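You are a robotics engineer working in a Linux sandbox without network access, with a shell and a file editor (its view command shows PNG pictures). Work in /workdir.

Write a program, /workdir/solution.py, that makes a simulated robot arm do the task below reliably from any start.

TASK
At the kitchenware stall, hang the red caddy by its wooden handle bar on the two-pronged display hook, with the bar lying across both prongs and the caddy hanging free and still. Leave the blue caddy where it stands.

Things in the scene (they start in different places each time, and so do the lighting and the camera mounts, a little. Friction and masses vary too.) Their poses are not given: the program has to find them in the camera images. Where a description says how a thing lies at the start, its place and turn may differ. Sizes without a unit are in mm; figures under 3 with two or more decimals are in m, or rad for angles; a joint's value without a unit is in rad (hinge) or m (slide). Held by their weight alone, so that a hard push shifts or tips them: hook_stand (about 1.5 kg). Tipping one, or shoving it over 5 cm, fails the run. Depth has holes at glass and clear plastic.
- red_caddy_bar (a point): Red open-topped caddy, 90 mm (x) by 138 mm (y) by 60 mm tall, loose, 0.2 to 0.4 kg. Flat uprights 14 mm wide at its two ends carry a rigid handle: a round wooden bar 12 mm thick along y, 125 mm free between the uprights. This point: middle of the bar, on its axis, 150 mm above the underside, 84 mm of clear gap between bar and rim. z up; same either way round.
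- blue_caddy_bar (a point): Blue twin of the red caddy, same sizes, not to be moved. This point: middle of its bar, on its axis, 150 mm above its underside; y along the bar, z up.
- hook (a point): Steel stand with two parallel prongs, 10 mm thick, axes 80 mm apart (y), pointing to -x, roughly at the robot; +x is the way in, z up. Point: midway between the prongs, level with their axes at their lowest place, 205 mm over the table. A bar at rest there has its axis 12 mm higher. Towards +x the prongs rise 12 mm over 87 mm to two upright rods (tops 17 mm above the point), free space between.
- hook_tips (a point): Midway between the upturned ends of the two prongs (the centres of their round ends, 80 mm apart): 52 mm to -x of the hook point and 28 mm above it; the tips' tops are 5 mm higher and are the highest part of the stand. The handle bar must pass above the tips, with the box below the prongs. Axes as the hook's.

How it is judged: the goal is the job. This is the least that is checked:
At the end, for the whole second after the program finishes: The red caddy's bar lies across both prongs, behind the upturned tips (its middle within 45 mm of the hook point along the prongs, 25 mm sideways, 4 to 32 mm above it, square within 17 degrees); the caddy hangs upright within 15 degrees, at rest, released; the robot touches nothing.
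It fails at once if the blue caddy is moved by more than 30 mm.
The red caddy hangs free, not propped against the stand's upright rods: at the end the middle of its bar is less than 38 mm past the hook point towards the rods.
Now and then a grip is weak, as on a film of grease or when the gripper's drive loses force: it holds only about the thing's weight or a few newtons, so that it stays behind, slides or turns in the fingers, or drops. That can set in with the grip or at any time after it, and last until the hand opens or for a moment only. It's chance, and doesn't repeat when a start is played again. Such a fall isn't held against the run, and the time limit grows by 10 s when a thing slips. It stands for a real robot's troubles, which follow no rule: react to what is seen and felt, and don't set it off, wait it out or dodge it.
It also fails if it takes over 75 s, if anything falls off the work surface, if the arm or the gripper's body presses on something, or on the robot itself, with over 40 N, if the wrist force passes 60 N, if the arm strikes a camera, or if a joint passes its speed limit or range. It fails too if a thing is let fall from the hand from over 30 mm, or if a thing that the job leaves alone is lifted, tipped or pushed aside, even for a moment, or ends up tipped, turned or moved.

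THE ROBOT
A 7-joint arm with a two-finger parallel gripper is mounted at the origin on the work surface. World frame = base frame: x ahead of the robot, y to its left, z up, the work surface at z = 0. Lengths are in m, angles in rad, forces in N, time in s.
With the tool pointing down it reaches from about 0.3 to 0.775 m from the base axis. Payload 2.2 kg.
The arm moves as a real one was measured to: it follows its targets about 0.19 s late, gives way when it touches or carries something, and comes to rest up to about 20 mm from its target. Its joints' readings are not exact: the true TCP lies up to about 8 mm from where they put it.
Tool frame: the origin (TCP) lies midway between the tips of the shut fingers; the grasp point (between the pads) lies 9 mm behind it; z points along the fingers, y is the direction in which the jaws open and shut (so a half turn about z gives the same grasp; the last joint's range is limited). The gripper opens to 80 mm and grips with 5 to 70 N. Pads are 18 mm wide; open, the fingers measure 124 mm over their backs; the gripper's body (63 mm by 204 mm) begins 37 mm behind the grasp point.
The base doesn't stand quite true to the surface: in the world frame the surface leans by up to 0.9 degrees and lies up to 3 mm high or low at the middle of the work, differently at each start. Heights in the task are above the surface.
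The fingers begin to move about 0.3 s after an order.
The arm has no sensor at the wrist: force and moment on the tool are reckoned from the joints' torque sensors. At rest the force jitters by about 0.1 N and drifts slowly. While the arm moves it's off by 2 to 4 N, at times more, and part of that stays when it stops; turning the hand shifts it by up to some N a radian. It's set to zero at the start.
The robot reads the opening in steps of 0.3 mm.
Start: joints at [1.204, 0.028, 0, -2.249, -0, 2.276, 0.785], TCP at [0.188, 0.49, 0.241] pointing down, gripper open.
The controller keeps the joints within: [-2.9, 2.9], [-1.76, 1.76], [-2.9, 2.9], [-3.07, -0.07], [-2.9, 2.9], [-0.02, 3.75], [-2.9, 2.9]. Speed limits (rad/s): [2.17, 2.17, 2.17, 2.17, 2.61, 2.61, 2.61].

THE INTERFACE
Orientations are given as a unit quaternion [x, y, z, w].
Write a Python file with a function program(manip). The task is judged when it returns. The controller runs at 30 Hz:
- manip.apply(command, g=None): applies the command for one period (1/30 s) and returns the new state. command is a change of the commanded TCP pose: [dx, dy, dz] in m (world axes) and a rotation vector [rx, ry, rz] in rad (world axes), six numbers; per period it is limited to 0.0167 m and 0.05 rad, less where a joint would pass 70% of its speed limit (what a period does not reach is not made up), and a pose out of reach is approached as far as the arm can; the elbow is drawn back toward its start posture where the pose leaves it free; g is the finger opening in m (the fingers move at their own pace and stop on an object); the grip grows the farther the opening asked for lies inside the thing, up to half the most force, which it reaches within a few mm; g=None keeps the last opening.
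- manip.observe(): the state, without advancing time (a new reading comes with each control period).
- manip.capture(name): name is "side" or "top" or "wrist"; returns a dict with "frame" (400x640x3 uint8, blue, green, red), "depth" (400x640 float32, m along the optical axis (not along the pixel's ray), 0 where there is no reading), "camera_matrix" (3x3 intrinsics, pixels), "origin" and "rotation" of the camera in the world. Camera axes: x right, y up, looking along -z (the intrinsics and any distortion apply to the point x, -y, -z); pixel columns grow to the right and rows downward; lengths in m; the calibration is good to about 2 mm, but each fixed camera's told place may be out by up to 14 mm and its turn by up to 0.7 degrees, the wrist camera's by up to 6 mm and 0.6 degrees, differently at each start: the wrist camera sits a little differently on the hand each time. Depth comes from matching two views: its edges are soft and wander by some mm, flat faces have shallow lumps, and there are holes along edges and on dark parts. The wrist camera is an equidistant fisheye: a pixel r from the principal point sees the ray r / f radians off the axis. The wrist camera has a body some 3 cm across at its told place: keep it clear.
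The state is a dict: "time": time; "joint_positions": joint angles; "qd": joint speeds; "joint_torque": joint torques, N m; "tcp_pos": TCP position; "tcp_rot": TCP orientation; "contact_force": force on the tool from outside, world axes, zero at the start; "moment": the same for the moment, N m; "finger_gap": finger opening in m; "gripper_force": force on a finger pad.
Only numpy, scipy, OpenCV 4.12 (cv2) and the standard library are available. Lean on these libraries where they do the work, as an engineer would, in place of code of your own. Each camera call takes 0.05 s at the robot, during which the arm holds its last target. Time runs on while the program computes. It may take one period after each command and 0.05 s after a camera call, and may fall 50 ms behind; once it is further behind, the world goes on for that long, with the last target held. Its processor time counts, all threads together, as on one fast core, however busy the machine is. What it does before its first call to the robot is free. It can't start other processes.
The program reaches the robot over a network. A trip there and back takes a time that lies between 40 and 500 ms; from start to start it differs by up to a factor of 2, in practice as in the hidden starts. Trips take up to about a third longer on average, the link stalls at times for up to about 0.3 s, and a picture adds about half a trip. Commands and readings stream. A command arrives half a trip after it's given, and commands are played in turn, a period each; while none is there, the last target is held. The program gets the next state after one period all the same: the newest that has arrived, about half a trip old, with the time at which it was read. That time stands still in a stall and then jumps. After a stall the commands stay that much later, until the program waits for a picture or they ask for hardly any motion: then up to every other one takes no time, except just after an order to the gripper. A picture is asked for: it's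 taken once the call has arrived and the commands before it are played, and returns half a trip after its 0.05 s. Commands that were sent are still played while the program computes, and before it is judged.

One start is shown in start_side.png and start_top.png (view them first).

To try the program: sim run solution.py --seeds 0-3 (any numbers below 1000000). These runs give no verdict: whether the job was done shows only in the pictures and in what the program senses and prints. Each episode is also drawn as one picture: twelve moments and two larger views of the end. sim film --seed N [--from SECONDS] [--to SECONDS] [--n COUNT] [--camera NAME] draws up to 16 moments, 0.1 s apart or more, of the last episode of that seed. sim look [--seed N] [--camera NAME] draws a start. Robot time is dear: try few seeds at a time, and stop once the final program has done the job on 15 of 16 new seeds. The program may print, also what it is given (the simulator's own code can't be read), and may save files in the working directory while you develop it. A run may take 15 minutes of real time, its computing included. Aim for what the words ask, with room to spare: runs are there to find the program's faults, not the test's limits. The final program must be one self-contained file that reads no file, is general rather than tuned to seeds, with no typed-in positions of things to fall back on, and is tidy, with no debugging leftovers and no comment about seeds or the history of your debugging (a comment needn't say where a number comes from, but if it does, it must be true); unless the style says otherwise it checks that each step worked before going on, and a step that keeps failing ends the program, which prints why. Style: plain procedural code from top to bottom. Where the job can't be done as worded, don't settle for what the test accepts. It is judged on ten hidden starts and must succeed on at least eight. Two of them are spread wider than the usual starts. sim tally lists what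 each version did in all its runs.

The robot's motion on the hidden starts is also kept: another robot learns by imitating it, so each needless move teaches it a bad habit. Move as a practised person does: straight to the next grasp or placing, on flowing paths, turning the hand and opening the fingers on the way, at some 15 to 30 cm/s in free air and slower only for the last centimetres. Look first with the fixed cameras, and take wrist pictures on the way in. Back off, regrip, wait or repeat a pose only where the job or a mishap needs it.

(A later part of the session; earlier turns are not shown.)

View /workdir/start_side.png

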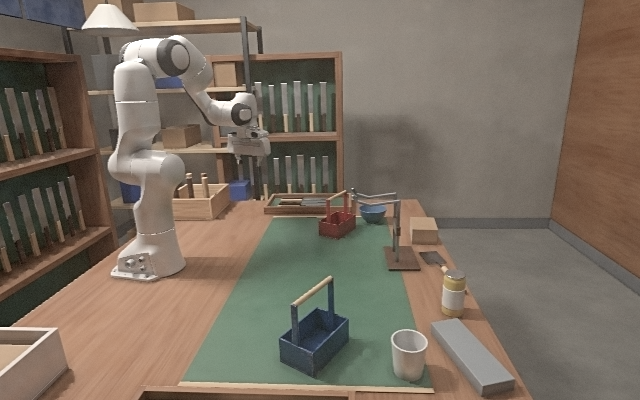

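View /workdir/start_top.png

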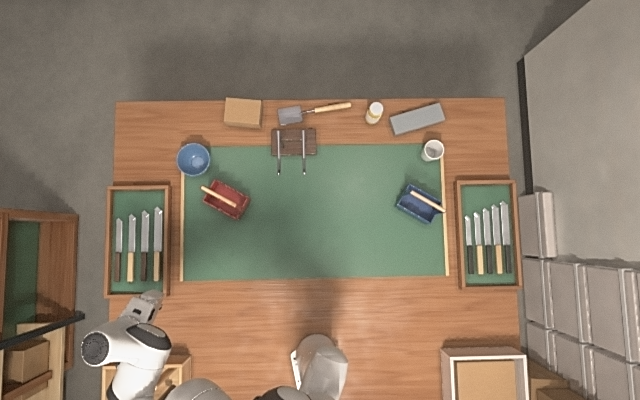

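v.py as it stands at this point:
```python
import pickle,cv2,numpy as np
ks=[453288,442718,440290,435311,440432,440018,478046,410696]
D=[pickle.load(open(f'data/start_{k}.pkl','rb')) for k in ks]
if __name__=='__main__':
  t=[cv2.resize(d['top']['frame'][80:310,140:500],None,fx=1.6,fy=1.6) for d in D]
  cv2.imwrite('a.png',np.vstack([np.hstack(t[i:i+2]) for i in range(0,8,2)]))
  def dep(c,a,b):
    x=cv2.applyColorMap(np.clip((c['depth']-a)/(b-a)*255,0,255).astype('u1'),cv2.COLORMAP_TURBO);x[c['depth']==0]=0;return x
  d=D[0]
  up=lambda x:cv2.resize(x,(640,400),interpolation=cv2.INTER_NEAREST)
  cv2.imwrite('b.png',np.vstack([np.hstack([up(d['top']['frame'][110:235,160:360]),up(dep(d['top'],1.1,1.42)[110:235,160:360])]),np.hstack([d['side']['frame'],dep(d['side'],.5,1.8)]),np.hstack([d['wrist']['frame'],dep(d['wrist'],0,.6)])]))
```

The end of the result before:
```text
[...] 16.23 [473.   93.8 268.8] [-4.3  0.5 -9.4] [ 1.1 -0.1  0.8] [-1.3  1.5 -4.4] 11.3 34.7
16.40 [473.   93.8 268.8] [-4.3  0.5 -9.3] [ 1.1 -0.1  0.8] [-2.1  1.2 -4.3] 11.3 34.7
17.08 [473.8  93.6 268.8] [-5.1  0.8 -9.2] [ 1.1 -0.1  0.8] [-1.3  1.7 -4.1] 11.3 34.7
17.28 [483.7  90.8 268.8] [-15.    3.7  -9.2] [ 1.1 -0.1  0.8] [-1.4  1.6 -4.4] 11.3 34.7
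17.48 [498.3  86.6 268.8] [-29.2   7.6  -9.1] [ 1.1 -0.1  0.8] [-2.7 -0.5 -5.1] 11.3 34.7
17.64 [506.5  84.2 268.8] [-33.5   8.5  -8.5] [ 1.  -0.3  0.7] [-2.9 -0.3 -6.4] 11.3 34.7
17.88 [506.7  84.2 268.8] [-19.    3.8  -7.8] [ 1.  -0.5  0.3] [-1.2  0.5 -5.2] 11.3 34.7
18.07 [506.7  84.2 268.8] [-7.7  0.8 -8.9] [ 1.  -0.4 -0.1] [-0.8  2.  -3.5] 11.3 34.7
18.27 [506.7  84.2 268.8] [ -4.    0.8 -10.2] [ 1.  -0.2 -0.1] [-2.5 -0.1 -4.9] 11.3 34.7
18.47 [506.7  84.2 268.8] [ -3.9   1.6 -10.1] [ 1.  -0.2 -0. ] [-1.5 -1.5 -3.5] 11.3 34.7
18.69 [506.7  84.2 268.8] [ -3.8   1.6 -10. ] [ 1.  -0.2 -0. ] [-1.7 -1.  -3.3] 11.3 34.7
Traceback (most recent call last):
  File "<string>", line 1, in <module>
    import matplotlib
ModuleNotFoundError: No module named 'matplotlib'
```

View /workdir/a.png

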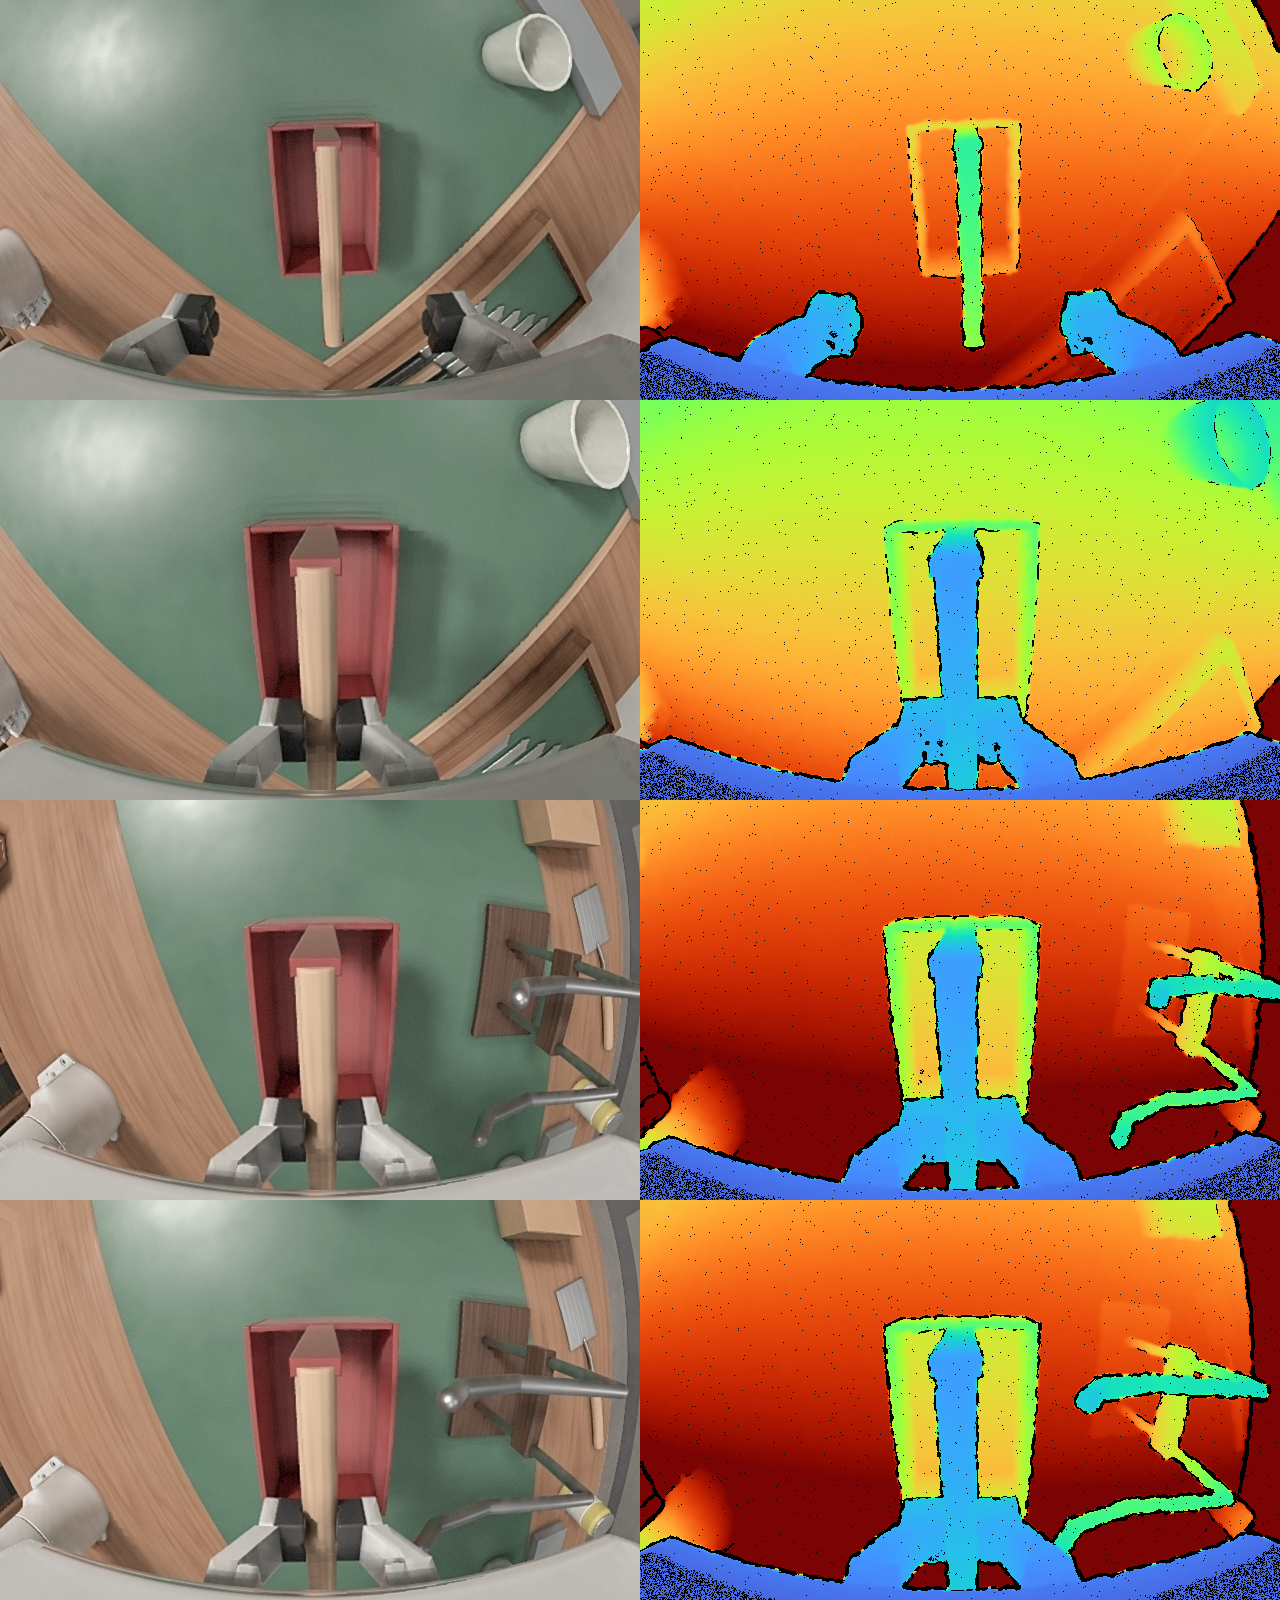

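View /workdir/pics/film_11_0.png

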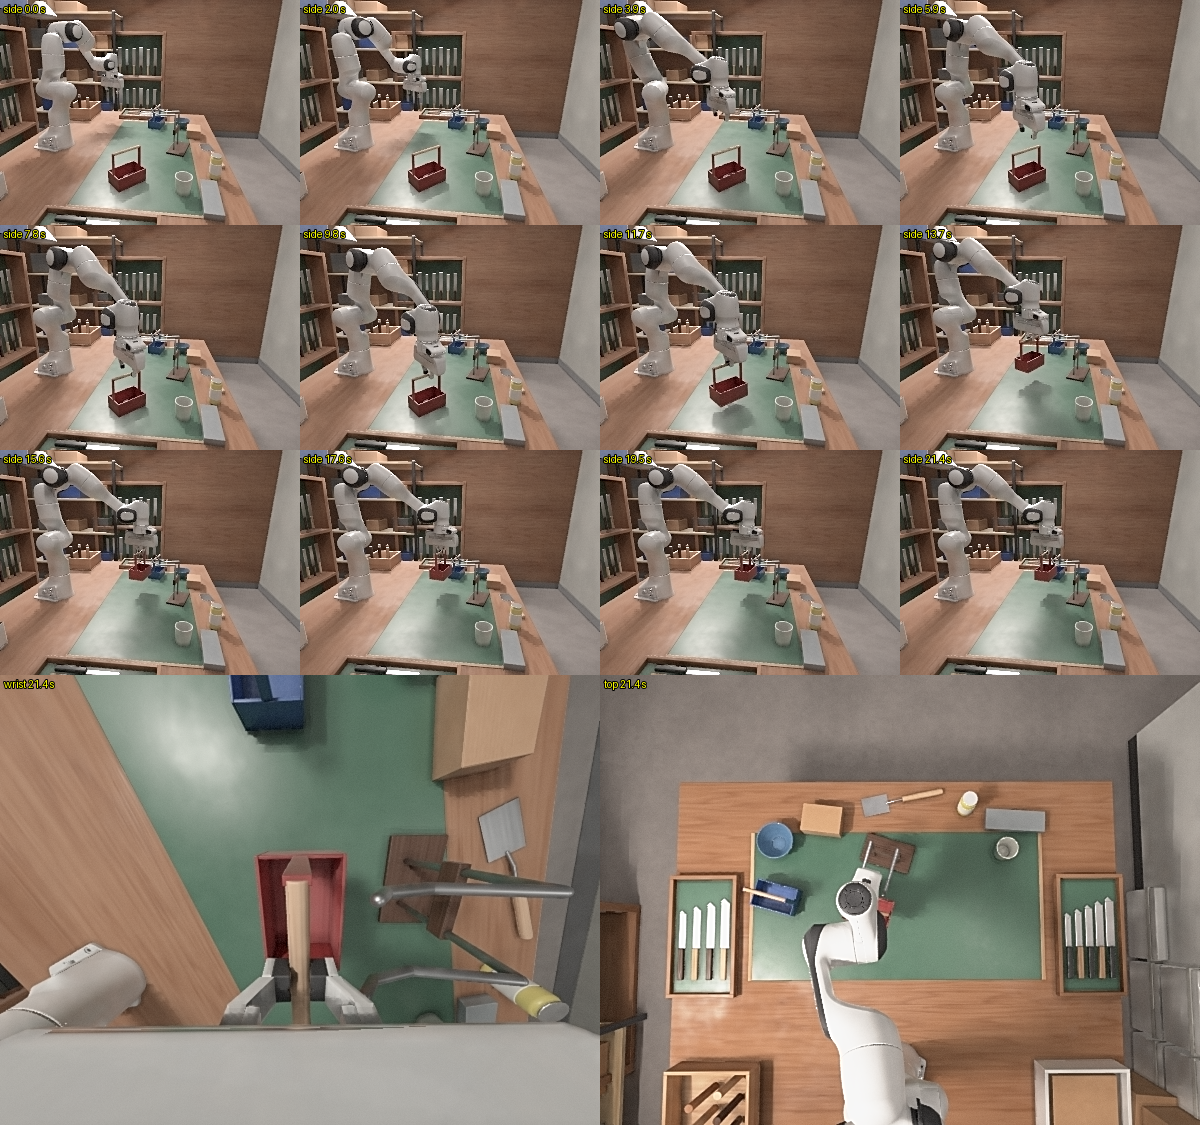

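```bash
cd /workdir; cat geo.py coarse.py > t4.py; cat >> t4.py <<'E'
import pickle,glob
from v import D
np.set_printoptions(precision=4,suppress=True,linewidth=200)
img=np.full((1500,1600,3),255,'u1')
for i,f in enumerate(sorted(glob.glob('data/exp_*'))):
    log,sh,(plane,bar,yb,hook,yh)=pickle.load(open(f,'rb'))
    for j,col in ((5,(0,0,255)),(7,(255,0,0))):
        w=sh[j];L=(cloud(w)[w['depth']>0]-hook)@Rotation.from_euler('z',yh).as_matrix()
        L=L[(abs(L[:,0]-.02)<.09)&(abs(L[:,1])<.06)&(abs(L[:,2])<.05)]
        img[(i*500+250-L[:,2]*4000).astype(int),(300+L[:,0]*4000).astype(int)]=col
        img[(i*500+250-L[:,1]*4000).astype(int),(1100+L[:,0]*4000).astype(int)]=col
    cv2.line(img,(0,i*500+250),(1600,i*500+250),(0,200,0))
    w=sh[2];s=w['state'];T=Rotation.from_quat(s['tcp_rot'])
    print(T.inv().apply(w['origin']-s['tcp_pos']),(T.inv()*Rotation.from_quat(w['rotation'])).as_quat())
for x in(300,1100):cv2.line(img,(x,0),(x,1500),(0,200,0))
cv2.imwrite('a.png',img)
for d in D:
    w=d['wrist'];w['fisheye']=True;s=d['s'];T=Rotation.from_quat(s['tcp_rot'])
    L=(cloud(w)[w['depth']>0]-s['tcp_pos'])@T.as_matrix()
    L=L[(abs(L[:,0])<.025)&(abs(L[:,1])<.06)&(L[:,2]>-.03)&(L[:,2]<.005)]
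    def mode(v):
        h,e=np.histogram(v,np.arange(v.min(),v.max(),.0002));h=cv2.GaussianBlur(h.astype('f4'),None,3).ravel();return e[h.argmax()]+.0001
    z=mode(L[:,2]);p=L[(L[:,2]>z+.002)&(L[:,2]<z+.013)]
    print(T.inv().apply(w['origin']-s['tcp_pos']),(T.inv()*Rotation.from_quat(w['rotation'])).as_quat(),np.array([z,mode(p[:,0]),mode(p[p[:,1]>0,1]),mode(p[p[:,1]<0,1])]),len(p))
E
python3 t4.py
```

View /workdir/a.png

```text
[ 0.0735  0.003  -0.0927] [0.6955 0.6974 0.1222 0.1223]
[ 0.0737  0.0032 -0.0926] [0.6967 0.6964 0.1215 0.1223]
[ 0.0736  0.003  -0.0925] [-0.6963 -0.6963 -0.123  -0.1234]
[ 0.0737  0.0032 -0.0924] [-0.6965 -0.6964 -0.1225 -0.1223] [-0.0197  0.0054  0.0438 -0.0375] 2103
[ 0.0737  0.0032 -0.0924] [-0.6965 -0.6964 -0.1225 -0.1223] [-0.0193  0.0066  0.0374 -0.0434] 2084
[ 0.0737  0.0032 -0.0924] [-0.6965 -0.6964 -0.1225 -0.1223] [-0.0175  0.0041  0.0421 -0.0388] 2051
[ 0.0737  0.0032 -0.0924] [-0.6965 -0.6964 -0.1225 -0.1223] [-0.0201  0.0088  0.042  -0.0392] 2305
[ 0.0737  0.0032 -0.0924] [-0.6965 -0.6964 -0.1225 -0.1223] [-0.0133  0.0095  0.0417 -0.0393] 2046
[ 0.0737  0.0032 -0.0924] [-0.6965 -0.6964 -0.1225 -0.1223] [-0.0145  0.0122  0.0432 -0.0382] 2019
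[ 0.0737  0.0032 -0.0924] [-0.6965 -0.6964 -0.1225 -0.1223] [-0.0223  0.009   0.0433 -0.0374] 2060
[ 0.0737  0.0032 -0.0924] [-0.6965 -0.6964 -0.1225 -0.1223] [-0.0191  0.0085  0.0399 -0.0411] 2131
```

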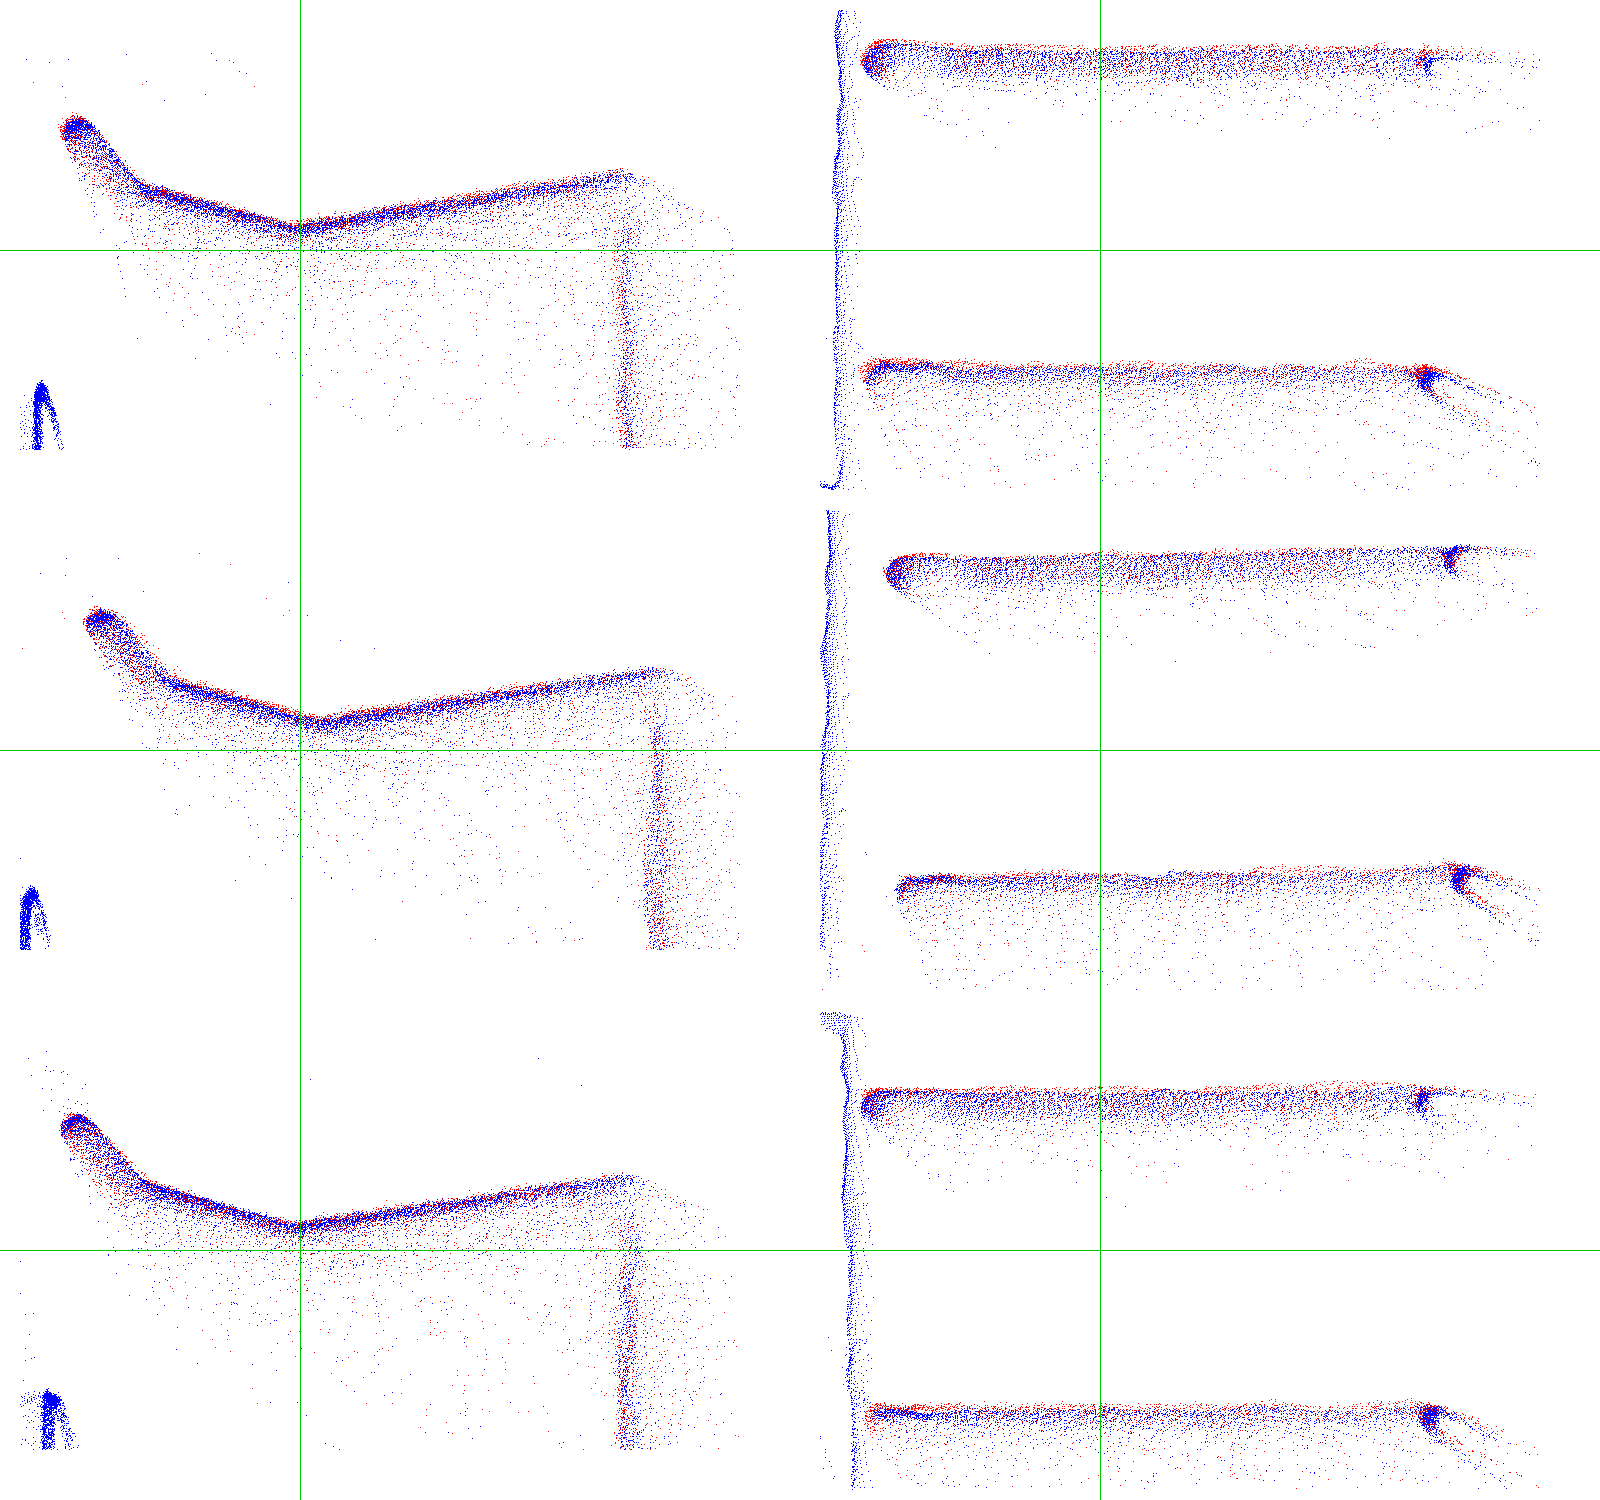

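```bash
cd /workdir; cat > solution.py <<'E'
"""Hang the red caddy by its handle bar on the two-pronged hook.

The top camera gives rough places. One wrist picture above the bar refines the
grasp; one in front of the hook shows both the prongs and the bar in the hand.

A pose is [x, y, z, yaw, pitch, roll]. The frames, all with z up at zero tilt:
  hand:  origin at the grasp point, x towards the wrist camera, jaws along y
  caddy: origin at the middle of the bar, x along the bar
  hook:  origin at the hook point, x the way in
"""
from types import SimpleNamespace

import cv2
import numpy as np
from scipy.interpolate import BSpline
from scipy.optimize import least_squares
from scipy.spatial.transform import Rotation

PERIOD = 1 / 30
UP = np.array([0.0, 0.0, 1.0])

# The robot. Boxes are (centre, half size).
TOOL_IN_HAND = Rotation.from_euler("x", np.pi)
TCP_IN_HAND = np.array([0.0, 0.0, -0.009])
CAMERA_IN_HAND = np.array([0.0737, -0.0032, 0.0834])
CAMERA_TURN = TOOL_IN_HAND * Rotation.from_quat([0.6965, 0.6964, 0.1225, 0.1223])
PAD_HALF = 0.009
HAND_BOXES = [([0, 0, 0.014], [0.011, 0.047, 0.023]),
              ([0, 0, 0.075], [0.032, 0.102, 0.038]),
              ([0, 0, 0.19], [0.055, 0.055, 0.08]),
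              (CAMERA_IN_HAND, [0.025, 0.025, 0.02])]
OPENING = 0.05
LAG_RANGE = (9, 21)     # periods from giving a command to reading its effect

# The things. Rods are lists of (end, end).
BAR_HEIGHT, BAR_RADIUS, BAR_HALF = 0.15, 0.006, 0.069
BAR_ROD = np.array([[[-BAR_HALF, 0, 0], [BAR_HALF, 0, 0]]])
RIM_DEPTH = 0.09
CADDY_BOXES = [([0, 0, -0.12], [BAR_HALF, 0.045, 0.03]),
               ([0, 0, -0.042], [BAR_HALF, 0.007, 0.048])]
HOOK_HEIGHT, PRONG_RADIUS, PRONG_OFFSET = 0.205, 0.005, 0.04
PRONG_PROFILE = [(-0.052, 0.028), (-0.040, 0.010), (0.0, 0.0), (0.087, 0.012)]
PRONG_RODS = np.array([[[a[0], y, a[1]], [b[0], y, b[1]]] for y in (-PRONG_OFFSET, PRONG_OFFSET)
                       for a, b in zip(PRONG_PROFILE, PRONG_PROFILE[1:])])
POST_RODS = np.array([[[0.087, y, 0.012], [0.087, y, -HOOK_HEIGHT]] for y in (-PRONG_OFFSET, PRONG_OFFSET)])

# Places of the bar in the hook's frame.
LOOK_X = -0.135
PASS_Z = 0.06           # the prongs are centred in the gap between bar and rim
REST_Z = 0.012

HOVER = 0.07
WORK_LOW, WORK_HIGH = np.array([0.2, -0.6]), np.array([0.9, 0.6])


class Mishap(Exception):
    """A step did not work; the job may be taken up again."""


# ---------------------------------------------------------------- geometry

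def turn(pose):
    return Rotation.from_euler("ZYX", pose[3:])


def wrap(angle, period=2 * np.pi):
    return (angle + period / 2) % period - period / 2


def make_pose(position, rotation, near_yaw):
    yaw, pitch, roll = rotation.as_euler("ZYX")
    return np.r_[position, near_yaw + wrap(yaw - near_yaw), pitch, roll]


def to_world(pose, points):
    return np.asarray(points) @ turn(pose).as_matrix().T + pose[:3]


def to_local(pose, points):
    return (points - pose[:3]) @ turn(pose).as_matrix()


def shifted(pose, offset):
    """The pose moved by an offset given in its own axes."""
    return np.r_[to_world(pose, offset), pose[3:]]


def raised(pose, height):
    return pose + np.r_[height * UP, 0, 0, 0]


def facing(caddy, yaw):
    """The same caddy pose, named the way round that is nearer to yaw."""
    flip = Rotation.from_euler("z", np.pi * (abs(wrap(caddy[3] - yaw)) > np.pi / 2))
    return make_pose(caddy[:3], turn(caddy) * flip, yaw)


def rod_distance(points, rods):
    along = rods[:, 1] - rods[:, 0]
    offset = points[:, None] - rods[:, 0]
    share = np.clip((offset * along).sum(2) / (along ** 2).sum(1), 0, 1)
    return np.linalg.norm(offset - share[..., None] * along, axis=2).min(1)


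def clearance(pose, boxes, points):
    """Distance from boxes carried at a pose to the nearest of the points."""
    local = to_local(pose, points)
    nearest = np.inf
    for centre, half in boxes:
        beyond = abs(local - centre) - half
        nearest = min(nearest, (np.linalg.norm(np.maximum(beyond, 0), axis=1) + np.minimum(beyond.max(1), 0)).min())
    return nearest


def thin(points, count):
    return points[::len(points) // count + 1]


def table_height(scene, points):
    return points[..., :2] @ scene.plane[:2] + scene.plane[2]


def obstacles(scene):
    """Points on the stand and on the other things on the table."""
    rods = np.concatenate([PRONG_RODS, POST_RODS])
    stand = np.linspace(rods[:, 0], rods[:, 1], 12).reshape(-1, 3)
    return np.vstack([to_world(scene.hook, stand), scene.clutter])


# ---------------------------------------------------------------- motion

def hand_pose(state, near_yaw):
    rotation = Rotation.from_quat(state["tcp_rot"]) * TOOL_IN_HAND
    return make_pose(state["tcp_pos"] - rotation.apply(TCP_IN_HAND), rotation, near_yaw)


def start_arm(manip):
    state = manip.observe()
    pose = hand_pose(state, state["joint_positions"][0])
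    return SimpleNamespace(manip=manip, state=state, goal=pose, sent=pose, trim=np.zeros(6),
                           history=[(pose, pose)] * LAG_RANGE[1], camera_shift=None, holding=False)


def step(arm, goal, opening=None, trimming=True):
    """Send one period's command, with a trim that cancels the arm's sag and friction."""
    command = goal + arm.trim
    shift = to_world(command, TCP_IN_HAND) - to_world(arm.sent, TCP_IN_HAND)
    spin = (turn(command) * turn(arm.sent).inv()).as_rotvec()
    before = arm.state["time"]
    arm.state = arm.manip.apply(np.r_[shift, spin], opening)
    arm.goal, arm.sent = goal, command
    arm.history = arm.history[1:] + [(goal, command)]
    if trimming and arm.state["time"] > before:
        # The lag varies, so the reading is compared with the earlier goal that it is nearest to.
        pose = hand_pose(arm.state, goal[3])
        due = arm.history[:-LAG_RANGE[0]]
        then_goal, then_command = min(due, key=lambda past: path_length(past[0] - pose))
        if path_length(then_goal - pose) < 0.03:
            limit = np.repeat([0.03, 0.08], 3)
            arm.trim = np.clip(arm.trim + 0.06 * (then_command - pose - arm.trim), -limit, limit)
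    if arm.holding and arm.state["finger_gap"] < BAR_RADIUS:
        arm.holding = False
        raise Mishap("the bar slipped out of the fingers")


def path_length(change):
    return np.linalg.norm(change * [1, 1, 1, 0.25, 0.25, 0.25], axis=-1)


def curve(poses, count=200):
    """A smooth path from the first pose to the last, rounding off those between."""
    degree = min(len(poses) - 1, 3)
    knots = np.r_[np.zeros(degree), np.linspace(0, 1, len(poses) - degree + 1), np.ones(degree)]
    return BSpline(knots, np.array(poses), degree)(np.linspace(0, 1, count))


def move(arm, poses, speed=0.28, braking=0.4, opening=None, trimming=True):
    """Flow from the present goal past the poses to the last one."""
    path = curve([arm.goal, *poses])
    pieces = path_length(np.diff(path, axis=0)) + 1e-9
    done = np.cumsum(pieces) - pieces / 2
    pace = np.minimum(speed, np.sqrt(2 * np.minimum(0.6 * done, braking * (pieces.sum() - done))))
    times = np.r_[0, np.cumsum(pieces / pace)]
    for now in np.arange(PERIOD, times[-1] + PERIOD, PERIOD):
        step(arm, np.array([np.interp(now, times, axis) for axis in path.T]), opening, trimming)


def hold(arm, seconds, until=lambda state: False, opening=None):
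    """Keep still for some time or until the state meets a condition; tell whether it did."""
    for _ in range(round(seconds / PERIOD)):
        step(arm, arm.goal, opening, trimming=False)
        if until(arm.state):
            return True
    return False


def best_route(arm, routes, boxes, points):
    """The shortest of the routes that keeps the boxes well clear of the points."""
    def cost(route):
        path = curve([arm.goal, *route], 16)
        tight = [max(0.035 - clearance(pose, boxes, points), 0) for pose in path]
        return path_length(np.diff(path, axis=0)).sum() + 8 * sum(tight)
    return min(routes, key=cost)


# ---------------------------------------------------------------- pictures

def camera_points(shot, fisheye):
    """The depth picture as points in the camera's frame."""
    k, depth = shot["camera_matrix"], shot["depth"]
    v, u = np.indices(depth.shape, dtype=np.float32)
    x, y = (u - np.float32(k[0, 2])) / np.float32(k[0, 0]), (v - np.float32(k[1, 2])) / np.float32(k[1, 1])
    if fisheye:
        angle = np.hypot(x, y) + 1e-6
        x, y = x * np.tan(angle) / angle, y * np.tan(angle) / angle
    return np.dstack([x * depth, -y * depth, -depth])


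def redness(colours):
    """About 0.3 on the red caddy, under 0.1 on wood, mat and steel."""
    b, g, r = np.moveaxis(colours.astype(np.float32), -1, 0)
    return np.clip((r - g - 1.5 * abs(g - b)) / (r + 20), 0, 0.4)


def plan_view(shot, image, scene, height, low, high, cell):
    """Resample a fixed camera's image on a world grid at a height above the table."""
    grid = np.moveaxis(np.mgrid[low[0]:high[0]:cell, low[1]:high[1]:cell], 0, -1)
    points = np.dstack([grid, table_height(scene, grid) + height])
    local = (points - shot["origin"]) @ Rotation.from_quat(shot["rotation"]).as_matrix() * [1, -1, -1]
    pixels = (local / local[..., 2:]) @ shot["camera_matrix"][:2].T
    return cv2.remap(image, pixels.astype(np.float32), None, cv2.INTER_LINEAR)


def match_rods(view, low, cell, offsets, length, yaws):
    """Score, middle and yaw of the best match of parallel rods in a plan view."""
    half = int((length / 2 + 0.035) / cell)
    x, y = np.mgrid[-half:half + 1, -half:half + 1] * cell
    best = (-np.inf, None, None)
    for yaw in yaws:
        along, across = x * np.cos(yaw) + y * np.sin(yaw), y * np.cos(yaw) - x * np.sin(yaw)
        distance = np.hypot(np.min([abs(across - offset) for offset in offsets], axis=0),
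                            np.maximum(abs(along) - length / 2 + 0.005, 0))
        rod, halo = np.exp(-(distance / 0.007) ** 2), np.exp(-(distance / 0.022) ** 2)
        scores = cv2.filter2D(view, -1, (rod / rod.sum() - halo / halo.sum()).astype(np.float32))
        index = np.unravel_index(scores.argmax(), scores.shape)
        if scores[index] > best[0]:
            best = (scores[index], low + cell * np.array(index), yaw)
    return best


def reddest_place(shot, scene):
    red = cv2.GaussianBlur(plan_view(shot, redness(shot["frame"]), scene, 0.04, WORK_LOW, WORK_HIGH, 0.005), None, 6)
    if red.max() < 0.08:
        raise Mishap("the top camera does not see the red caddy")
    return WORK_LOW + 0.005 * np.array(np.unravel_index(red.argmax(), red.shape))


def survey(arm):
    """Table, clutter, hook and red caddy as the top camera sees them."""
    shot = arm.manip.capture("top")
    points = camera_points(shot, False) @ Rotation.from_quat(shot["rotation"]).as_matrix().T + shot["origin"]
    inside = (shot["depth"] > 0) & ((points[..., :2] > WORK_LOW) & (points[..., :2] < WORK_HIGH)).all(2)
    table = thin(points[inside], 4000)
    scene = SimpleNamespace(plane=np.array([0, 0, np.median(table[:, 2])]))
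    for tolerance in (0.02, 0.008, 0.004):
        flat = table[abs(table[:, 2] - table_height(scene, table)) < tolerance]
        scene.plane = np.linalg.lstsq(np.c_[flat[:, :2], np.ones(len(flat))], flat[:, 2], rcond=None)[0]
    height = points[..., 2] - table_height(scene, points)

    # Thin rods show as bright lines that stand high or leave holes in the depth.
    lofty = (((height > 0.1) & (height < 0.26)) | (shot["depth"] == 0)).astype(np.float32)
    lines = cv2.morphologyEx(cv2.cvtColor(shot["frame"], cv2.COLOR_BGR2GRAY), cv2.MORPH_TOPHAT, np.ones((7, 7)))
    rods = lofty + np.minimum(lines / np.float32(60), 1) * cv2.dilate(lofty, np.ones((3, 3)))

    low = reddest_place(shot, scene) - 0.11
    view = plan_view(shot, rods, scene, BAR_HEIGHT, low, low + 0.22, 0.003)
    score, place, yaw = match_rods(view, low, 0.003, [0], 2 * BAR_HALF, np.radians(np.arange(0, 180, 4)))
    if score < 0.35:
        raise Mishap("the top camera does not see the red caddy's bar")
    scene.caddy = np.r_[place, table_height(scene, place) + BAR_HEIGHT, yaw, 0, 0]

    tip, root = PRONG_PROFILE[0][0], PRONG_PROFILE[-1][0]
    view = plan_view(shot, rods, scene, HOOK_HEIGHT + 0.01, WORK_LOW, WORK_HIGH, 0.005)
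    score, place, yaw = match_rods(view, WORK_LOW, 0.005, [-PRONG_OFFSET, PRONG_OFFSET],
                                   root - tip + 2 * PRONG_RADIUS, np.radians(np.arange(-56, 57, 4)))
    if score < 0.35:
        raise Mishap("the top camera does not see the hook")
    scene.hook = shifted(np.r_[place, table_height(scene, place) + HOOK_HEIGHT, yaw, 0, 0], [-(tip + root) / 2, 0, 0])

    clutter = points[inside & (height > 0.03) & (height < 0.17)]
    own = (abs(to_local(scene.caddy, clutter)[:, :2]) < [0.09, 0.065]).all(1)
    scene.clutter = thin(clutter[~own & (np.linalg.norm(clutter[:, :2] - arm.goal[:2], axis=1) > 0.13)], 400)
    return scene


def densest(values):
    """The value around which the most values lie."""
    counts, edges = np.histogram(values, np.arange(values.min(), values.max() + 0.001, 0.0002))
    return edges[cv2.GaussianBlur(counts.astype(np.float32), None, 3).argmax()] + 0.0001


def camera_shift(points):
    """The wrist camera's offset from its told place, from the open finger pads seen in the hand's frame."""
    fingers = points[(abs(points - [0, 0, 0.004]) < [0.025, OPENING / 2 + 0.02, 0.016]).all(1)]
    if len(fingers) < 500:
        raise Mishap("the wrist camera does not see the fingers")
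    top = densest(fingers[:, 2])
    pads = fingers[(fingers[:, 2] < top - 0.002) & (fingers[:, 2] > top - 0.013)]
    middle = (densest(pads[pads[:, 1] > 0, 1]) + densest(pads[pads[:, 1] < 0, 1])) / 2
    return np.array([PAD_HALF - densest(pads[:, 0]), -middle, PAD_HALF - top])


def wrist_view(arm):
    """Points and colours of all but the hand, and the hand's pose when the picture was taken."""
    shot = arm.manip.capture("wrist")
    arm.state = arm.manip.observe()
    arm.history = arm.history[LAG_RANGE[0]:] + arm.history[-1:] * LAG_RANGE[0]
    rotation = Rotation.from_quat(shot["rotation"]) * CAMERA_TURN.inv()
    hand = make_pose(shot["origin"] - rotation.apply(CAMERA_IN_HAND), rotation, arm.goal[3])
    valid = shot["depth"] > 0
    points = camera_points(shot, True)[valid] @ CAMERA_TURN.as_matrix().T + CAMERA_IN_HAND
    if arm.camera_shift is None:
        arm.camera_shift = camera_shift(points)
    points += arm.camera_shift
    x, y, z = points.T
    keep = (z < 0.028) & ~((abs(x) < 0.016) & (abs(y) < 0.06) & (z > -0.016))
    return SimpleNamespace(hand=hand, eye=to_world(hand, CAMERA_IN_HAND), time=arm.state["time"],
                           points=to_world(hand, points[keep]), colours=shot["frame"][valid][keep])


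def fit_rods(points, eye, rods, radius, guess, free):
    """Fit rods to points on their near side, changing the pose's entries listed in free.

    Returns the pose and the share of the points that lie on the rods.
    """
    points = thin(points, 400)
    rays = (points - eye) / np.linalg.norm(points - eye, axis=1, keepdims=True)

    def pose(change):
        return guess + np.eye(6)[:, free] @ change

    def misfit(change, samples, level):
        return rod_distance(to_local(pose(change), samples), rods) - level

    change = np.zeros(len(free))
    for samples, level, scale in ((points + radius * rays, 0, 0.005), (points, radius, 0.001)):
        change = least_squares(misfit, change, args=(samples, level), loss="cauchy", f_scale=scale,
                               x_scale=np.array([1, 1, 1, 15, 15, 15])[free], ftol=1e-4, max_nfev=25).x
    return pose(change), np.mean(abs(misfit(change, points, radius)) < 0.002)


def fit_caddy(view, guess, reach):
    """The caddy's pose from a wrist view, given a guess whose bar is out by less than reach."""
    guess = facing(guess, view.hand[3])
    local = to_local(guess, view.points)
    around = (abs(local - [0, 0, -0.05]) < [0.11, 0.1, 0.09]).all(1)
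    points, local, red = view.points[around], local[around], redness(view.colours[around]) > 0.13
    near = ~red & (abs(local) < [BAR_HALF + reach, reach, min(reach, 0.025)]).all(1)
    if near.sum() < 150:
        raise Mishap("the bar is not where it was expected")
    guess = shifted(guess, np.median(local[near], axis=0) * [0, 1, 1] - BAR_RADIUS * UP)
    eye = to_local(guess, view.eye)
    change, share = fit_rods(to_local(guess, points[near]), eye, 2 * BAR_ROD, BAR_RADIUS, np.zeros(6), [1, 2, 3, 4])
    bar = make_pose(to_world(guess, change[:3]), turn(guess) * turn(change), guess[3])

    # The end on the camera's side is never hidden by the hand.
    local = to_local(bar, points)
    along = local[(np.hypot(local[:, 1], local[:, 2]) < BAR_RADIUS + 0.002) & (local[:, 2] > 0), 0]
    if share < 0.35 or len(along) < 100:
        raise Mishap("the bar cannot be made out")
    bar = shifted(bar, [np.percentile(along, 99.5) - BAR_HALF, 0, 0])

    # The two long walls show how the box is turned about the bar.
    local = to_local(bar, points[red])
    walls = local[(abs(local[:, 0]) < 0.055) & (abs(local[:, 2] + RIM_DEPTH + 0.005) < 0.02)]
    if len(walls) < 50:
        raise Mishap("there is no red box under the bar")
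    roll = np.percentile(np.arctan2(walls[:, 1], -walls[:, 2]), [2, 98]).mean()
    return make_pose(bar[:3], turn(bar) * Rotation.from_euler("x", roll), bar[3])


def fit_hook(view, guess):
    """The hook's pose from a wrist view taken in front of it with the caddy in the hand."""
    near = view.points[(abs(to_local(guess, view.points) - [0.015, 0, 0.015]) < [0.1, 0.075, 0.035]).all(1)]
    near = near[abs(to_local(view.hand, near)[:, 1]) > 0.04]
    if len(near) < 300:
        raise Mishap("the hook is not where it was expected")
    hook, share = fit_rods(near, view.eye, PRONG_RODS, PRONG_RADIUS, guess, [0, 1, 2, 3])
    if share < 0.5:
        raise Mishap("the prongs cannot be made out")
    return hook


# ---------------------------------------------------------------- steps of the job

def square_to_hook(scene, x, z, y=0.0):
    """The pose of an upright caddy square to the prongs, its bar at a place in the hook's frame."""
    return np.r_[to_world(scene.hook, [x, y, z]), scene.hook[3] + np.pi / 2, 0, 0]


def grasp_yaw(arm, scene, caddy):
    """The way round to take the bar that needs the least turning and suits the last joint."""
    bearing = np.arctan2(caddy[1], caddy[0])
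    yaws = [yaw for yaw in caddy[3] + np.pi * np.arange(-2, 3) if -1.8 < yaw - bearing < 3.3]
    return min(yaws, key=lambda yaw: abs(yaw - arm.goal[3]) + abs(yaw - scene.hook[3] - np.pi / 2))


def reach_over(arm, scene, target):
    """Bring the open hand to a pose in one arc that clears the stand."""
    routes = [[raised(0.7 * arm.goal + 0.3 * target, arc), raised(0.15 * arm.goal + 0.85 * target, arc + 0.02), target]
              for arc in (0, 0.04, 0.08, 0.13)]
    move(arm, best_route(arm, routes, HAND_BOXES[:2], obstacles(scene)), opening=OPENING)


def close_on_bar(arm):
    for _ in range(12):
        step(arm, arm.goal, 0.0)
    hold(arm, 1.5, lambda state: state["finger_gap"] < 2.3 * BAR_RADIUS and state["gripper_force"] > 1)
    if not BAR_RADIUS < arm.state["finger_gap"] < 3 * BAR_RADIUS:
        raise Mishap("the fingers did not close on the bar")
    arm.holding = True


def pick(arm, scene):
    rough = scene.caddy
    reach_over(arm, scene, np.r_[rough[:3] + HOVER * UP, grasp_yaw(arm, scene, rough), 0, 0])
    scene.caddy = fit_caddy(wrist_view(arm), rough, 0.045)
    # Most of the top camera's error is common to all that it saw.
    error = scene.caddy[:3] - rough[:3]
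    scene.hook[:3] += error
    scene.clutter += error
    grasp = np.r_[scene.caddy[:4], 0, 0]
    move(arm, [raised(grasp, 0.045), raised(grasp, 0.03), grasp], speed=0.15, braking=0.25)
    close_on_bar(arm)


def carry(arm, scene):
    """Lift the caddy and swing it round to the front of the hook."""
    start, end = arm.goal, square_to_hook(scene, LOOK_X, PASS_Z)
    x, y, _ = to_local(scene.hook, start[:3])
    routes = []
    for swing in (0.0, 0.04, 0.08, 0.14):
        middle = square_to_hook(scene, min((x + LOOK_X) / 2, LOOK_X) - swing, PASS_Z, 0.6 * y)
        middle[3] = (start[3] + end[3]) / 2
        routes.append([raised(start, 0.05), raised(start, 0.1), middle,
                       square_to_hook(scene, LOOK_X - 0.03 - swing / 2, PASS_Z, 0.1 * y), end])
    move(arm, best_route(arm, routes, CADDY_BOXES, obstacles(scene)))


def hang(arm, scene):
    """Pass the bar over the tips and set it down in the prongs' lowest place."""
    view = wrist_view(arm)
    held = fit_caddy(view, view.hand, 0.02)
    scene.hook = fit_hook(view, scene.hook)
    grip_place, grip_turn = to_local(held, view.hand[:3]), turn(held).inv() * turn(view.hand)

    def hand_for(x, z):
        caddy = square_to_hook(scene, x, z)
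        return make_pose(to_world(caddy, grip_place), turn(caddy) * grip_turn, caddy[3])

    move(arm, [hand_for(-0.1, PASS_Z), hand_for(-0.05, PASS_Z), hand_for(0, PASS_Z), hand_for(0, REST_Z + 0.02),
               hand_for(0, REST_Z - 0.004)], speed=0.16, braking=0.1)
    seat = hand_for(0, REST_Z)
    if not hold(arm, 1.2, lambda state: hand_pose(state, seat[3])[2] < seat[2] + 0.003):
        raise Mishap("the bar did not come down on the prongs")
    scene.caddy = square_to_hook(scene, 0, REST_Z)


def let_go(arm):
    arm.holding = False
    if not hold(arm, 2.0, lambda state: state["finger_gap"] > 3 * BAR_RADIUS, OPENING):
        raise Mishap("the fingers did not open")
    move(arm, [shifted(arm.goal, HOVER * UP)], speed=0.2)


def program(manip):
    arm = start_arm(manip)
    try:
        scene = survey(arm)
        pick(arm, scene)
        carry(arm, scene)
        hang(arm, scene)
        let_go(arm)
        for i in range(14):
            view = wrist_view(arm)
            c = fit_caddy(view, scene.caddy, 0.02)
            print(view.time, to_local(scene.hook, c[:3]) * 1000, np.degrees(c[3:] - scene.caddy[3:]))
    except Mishap as mishap:
        print(mishap)
        hold(arm, 1.5)
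        wrist_view(arm)
E
cat > wrap.py <<'E'

import pickle as _pk
np.set_printoptions(precision=2,suppress=True,linewidth=200)
_prog=program
class _M:
    def __init__(s,m): s.m=m;s.log=[];s.shots=[];s.ev=[]
    def observe(s): return s.m.observe()
    def apply(s,c,g=None):
        g=_inject(s,g)
        st=s.m.apply(c,g);s.log.append((np.array(c),g,st,_A[0].goal.copy(),_A[0].trim.copy()));return st
    def capture(s,n):
        r=s.m.capture(n);s.shots.append((n,r,s.m.observe()));return r
_A=[None];_S=[None]
def _inject(s,g): return g
_sa=start_arm
def start_arm(m):
    _A[0]=_sa(m);return _A[0]
def _trace(name):
    f=globals()[name]
    def w(*a,**k):
        r=f(*a,**k);t=_A[0].state['time']
        if name=='survey':_S[0]=r
        if name=='fit_rods': pass
        elif name=='fit_caddy':
            if a[2]==0.02 and _A[0].holding: print('%.1f held'%t,to_local(a[0].hand,r[:3])*1e3,np.degrees(r[3:]-a[0].hand[3:]))
            elif a[2]!=.02: print('%.1f caddy'%t,r[:3],np.degrees(r[3:]),'corr',(r[:3]-a[1][:3])*1e3)
        elif name=='fit_hook': print('%.1f hook'%t,r[:3],'%.1f'%np.degrees(r[3]),'corr',(r[:3]-a[1][:3])*1e3,'%.1f'%np.degrees(r[3]-a[1][3]))
        elif name=='camera_shift': print('camshift',r*1e3)
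        _A[0].manip.ev.append((name,len(_A[0].manip.log),t,r if name.startswith('fit') else None))
        return r
    globals()[name]=w
for _n in 'survey fit_caddy fit_hook camera_shift pick carry hang let_go'.split(): _trace(_n)
def program(manip):
    m=_M(manip)
    try:_prog(m)
    finally:
        k=int(m.shots[0][1]['origin'][0]*1e6);print('id',k)
        _pk.dump((m.log,m.shots,m.ev,vars(_S[0]) if _S[0] else None,_A[0].camera_shift),open('/workdir/data/run_%d.pkl'%k,'wb'))
E
cat solution.py wrap.py > dev.py; sim run dev.py --seeds 0-3
```

```text
seed 0: ran (20.1 s, 0.4 s of it while the program computed)
  peaks (forces smoothed over 0.04 s; joint_speed as a share of its limit): {'wrist_N': 5.06, 'joint_speed': 0.35}
  printed:
    camshift [ 3.61  3.49 -1.84]
    4.5 caddy [ 0.46 -0.32  0.15] [45.76  0.87 -0.28] corr [ -6.13 -11.06   3.28]
    9.2 held [-0.48  0.37  1.98] [ 0.01  1.18 -0.41]
    9.2 hook [0.6  0.06 0.21] -15.5 corr [5.41 8.29 0.93] 0.5
    13.4167 [ 0.57 -2.66  9.46] [-0.07  0.54 -2.53]
    13.875 [ 0.88 -3.43  9.7 ] [-0.22  0.6  -0.68]
    14.25 [ 0.96 -3.12  9.68] [-0.15  0.51 -0.13]
    14.625 [ 0.83 -3.11  9.62] [ 0.13  0.52 -1.76]
    14.9917 [ 0.85 -3.48  9.69] [-0.15  0.54  0.44]
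    15.4083 [ 0.6  -3.1   9.56] [-0.21  0.59 -2.12]
    15.8083 [ 1.03 -3.02  9.7 ] [-0.02  0.7   0.03]
    16.2333 [ 0.98 -3.46  9.62] [-0.04  0.72 -0.68]
    16.6333 [ 0.73 -3.45  9.6 ] [ 0.06  0.64 -1.14]
    17.0 [ 0.75 -2.98  9.72] [-0.16  0.8  -0.37]
    17.375 [ 0.85 -3.09  9.61] [-0.25  0.55 -0.99]
    17.8 [ 0.94 -3.06  9.72] [ 0.16  0.66 -0.45]
    18.2167 [ 0.88 -3.52  9.7 ] [-0.13  0.71 -0.73]
    18.6333 [ 0.8  -3.5   9.65] [-0.06  0.71 -0.73]
    id 453288
seed 1: ran (21.35 s, 0.33 s of it while the program computed)
  peaks (forces smoothed over 0.04 s; joint_speed as a share of its limit): {'wrist_N': 5.53, 'joint_speed': 0.4}
  printed:
    camshift [ 2.43 -2.86 -1.42]
    5.0 caddy [ 0.59 -0.41  0.16] [ 5.19  1.18 -1.51] corr [  6.56 -29.51   9.27]
    10.4 held [-0.73  0.28  1.17] [-0.36  0.67 -2.06]
    10.4 hook [0.7  0.09 0.21] 16.3 corr [ 2.84  7.2  -5.86] 0.3
    14.6583 [ 0.33 -5.99 11.15] [-0.12  1.62 -1.16]
    15.0667 [ 0.56 -6.7  11.19] [-0.29  1.68  1.41]
    15.4417 [ 0.41 -6.77 11.26] [-0.14  1.53  0.42]
    15.925 [ 0.42 -6.42 11.33] [ 0.1   1.73 -0.42]
    16.3083 [ 0.65 -6.7  11.19] [0.08 1.51 1.45]
    16.7 [ 0.52 -6.71 11.29] [-0.01  1.64 -0.2 ]
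    17.075 [ 0.44 -6.39 11.36] [0.01 1.6  0.77]
    17.4417 [ 0.5  -6.42 11.2 ] [-0.31  1.72  0.39]
    17.8583 [ 0.59 -6.71 11.2 ] [0.31 1.67 0.45]
    18.2583 [ 0.45 -6.32 11.21] [-0.11  1.65  0.56]
    18.6667 [ 0.42 -6.42 11.33] [-0.27  1.78  0.33]
    19.05 [ 0.44 -6.41 11.3 ] [-0.1   1.88  0.37]
    19.4917 [ 0.48 -6.4  11.12] [-0.06  1.57  0.45]
    19.8583 [ 0.43 -6.79 11.26] [-0.22  1.71  0.45]
    id 442718
seed 2: ran (20.89 s, 0.66 s of it while the program computed)
  peaks (forces smoothed over 0.04 s; joint_speed as a share of its limit): {'wrist_N': 5.09, 'joint_speed': 0.47}
  printed:
    camshift [4.77 1.72 0.67]
    5.0 caddy [ 0.52 -0.41  0.15] [73.38  0.98 -0.28] corr [-10.76 -13.35  -9.69]
    9.6 held [2.47 0.23 1.91] [-0.3   1.46 -0.79]
    9.6 hook [ 0.52 -0.13  0.21] -13.1 corr [-3.19  6.24 -0.05] 2.9
    13.7083 [ 0.41 -2.91  8.4 ] [ 0.04  0.69 -2.63]
    14.1333 [ 0.8  -3.68  8.6 ] [-0.12  0.8  -1.07]
    14.55 [ 0.94 -3.25  8.5 ] [-0.08  0.69  0.19]
    14.9417 [ 0.65 -3.24  8.57] [-0.16  0.6  -2.17]
    15.3833 [ 0.99 -3.65  8.51] [-0.08  0.67 -0.09]
    15.8167 [ 0.79 -3.26  8.49] [ 0.12  0.6  -1.4 ]
    16.2917 [ 0.72 -3.23  8.56] [-0.07  0.72 -1.55]
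    16.7083 [ 0.88 -3.7   8.53] [-0.1   0.61 -0.43]
    17.1917 [ 0.8  -3.56  8.58] [ 0.04  0.73 -0.89]
    17.6833 [ 0.77 -3.69  8.55] [ 0.03  0.7  -1.11]
    18.05 [ 0.82 -3.68  8.61] [-0.18  0.71 -0.93]
    18.4667 [ 0.8  -3.66  8.62] [-0.14  0.67 -0.94]
    18.9333 [ 0.74 -3.67  8.52] [-0.09  0.63 -0.98]
    19.3917 [ 0.9  -3.27  8.64] [-0.06  0.6  -0.88]
    id 440290
seed 3: ran (18.56 s, 0.38 s of it while the program computed)
  peaks (forces smoothed over 0.04 s; joint_speed as a share of its limit): {'wrist_N': 5.45, 'joint_speed': 0.45}
  printed:
    camshift [ 0.1   1.52 -1.91]
    4.8 caddy [ 0.6  -0.39  0.15] [143.76   1.43   1.07] corr [-1.38 -1.6  -1.21]
    9.3 held [5.42 0.09 4.29] [-0.64  1.95  0.96]
    9.3 hook [ 0.64 -0.09  0.21] 4.1 corr [0.3  3.81 0.53] 0.1
    13.2083 [-0.62 -4.2  10.83] [-0.61  1.57 -3.35]
    13.5 [-0.12 -4.34 10.95] [-0.13  1.57  0.65]
    13.7917 [-0.65 -4.3  11.03] [-0.42  1.59 -1.9 ]
    14.075 [-0.43 -4.71 10.91] [-0.58  1.55 -1.5 ]
    14.375 [-0.32 -4.25 10.93] [-0.31  1.51  0.19]
    14.7 [-0.62 -4.29 10.87] [-0.45  1.41 -2.25]
    14.9333 [-0.28 -4.24 10.88] [-0.38  1.55  0.71]
    15.3583 [-0.53 -4.25 10.89] [-0.31  1.58 -2.18]
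    15.625 [-0.38 -4.26 10.89] [-0.23  1.65  0.3 ]
    15.9167 [-0.44 -4.28 10.85] [-0.58  1.55 -2.11]
    16.2167 [-0.43 -4.67 10.9 ] [-0.24  1.39 -0.37]
    16.5167 [-0.51 -4.25 11.  ] [-0.39  1.71 -1.33]
    16.8083 [-0.61 -4.23 10.77] [-0.59  1.56 -1.13]
    17.1 [-0.45 -4.26 10.83] [-0.44  1.57 -0.76]
    id 435311
seed 0 drawn, picture: /workdir/pics/film_15_0.png
seed 1 drawn, picture: /workdir/pics/film_15_1.png
seed 2 drawn, picture: /workdir/pics/film_15_2.png
seed 3 drawn, picture: /workdir/pics/film_15_3.png
4 run
```

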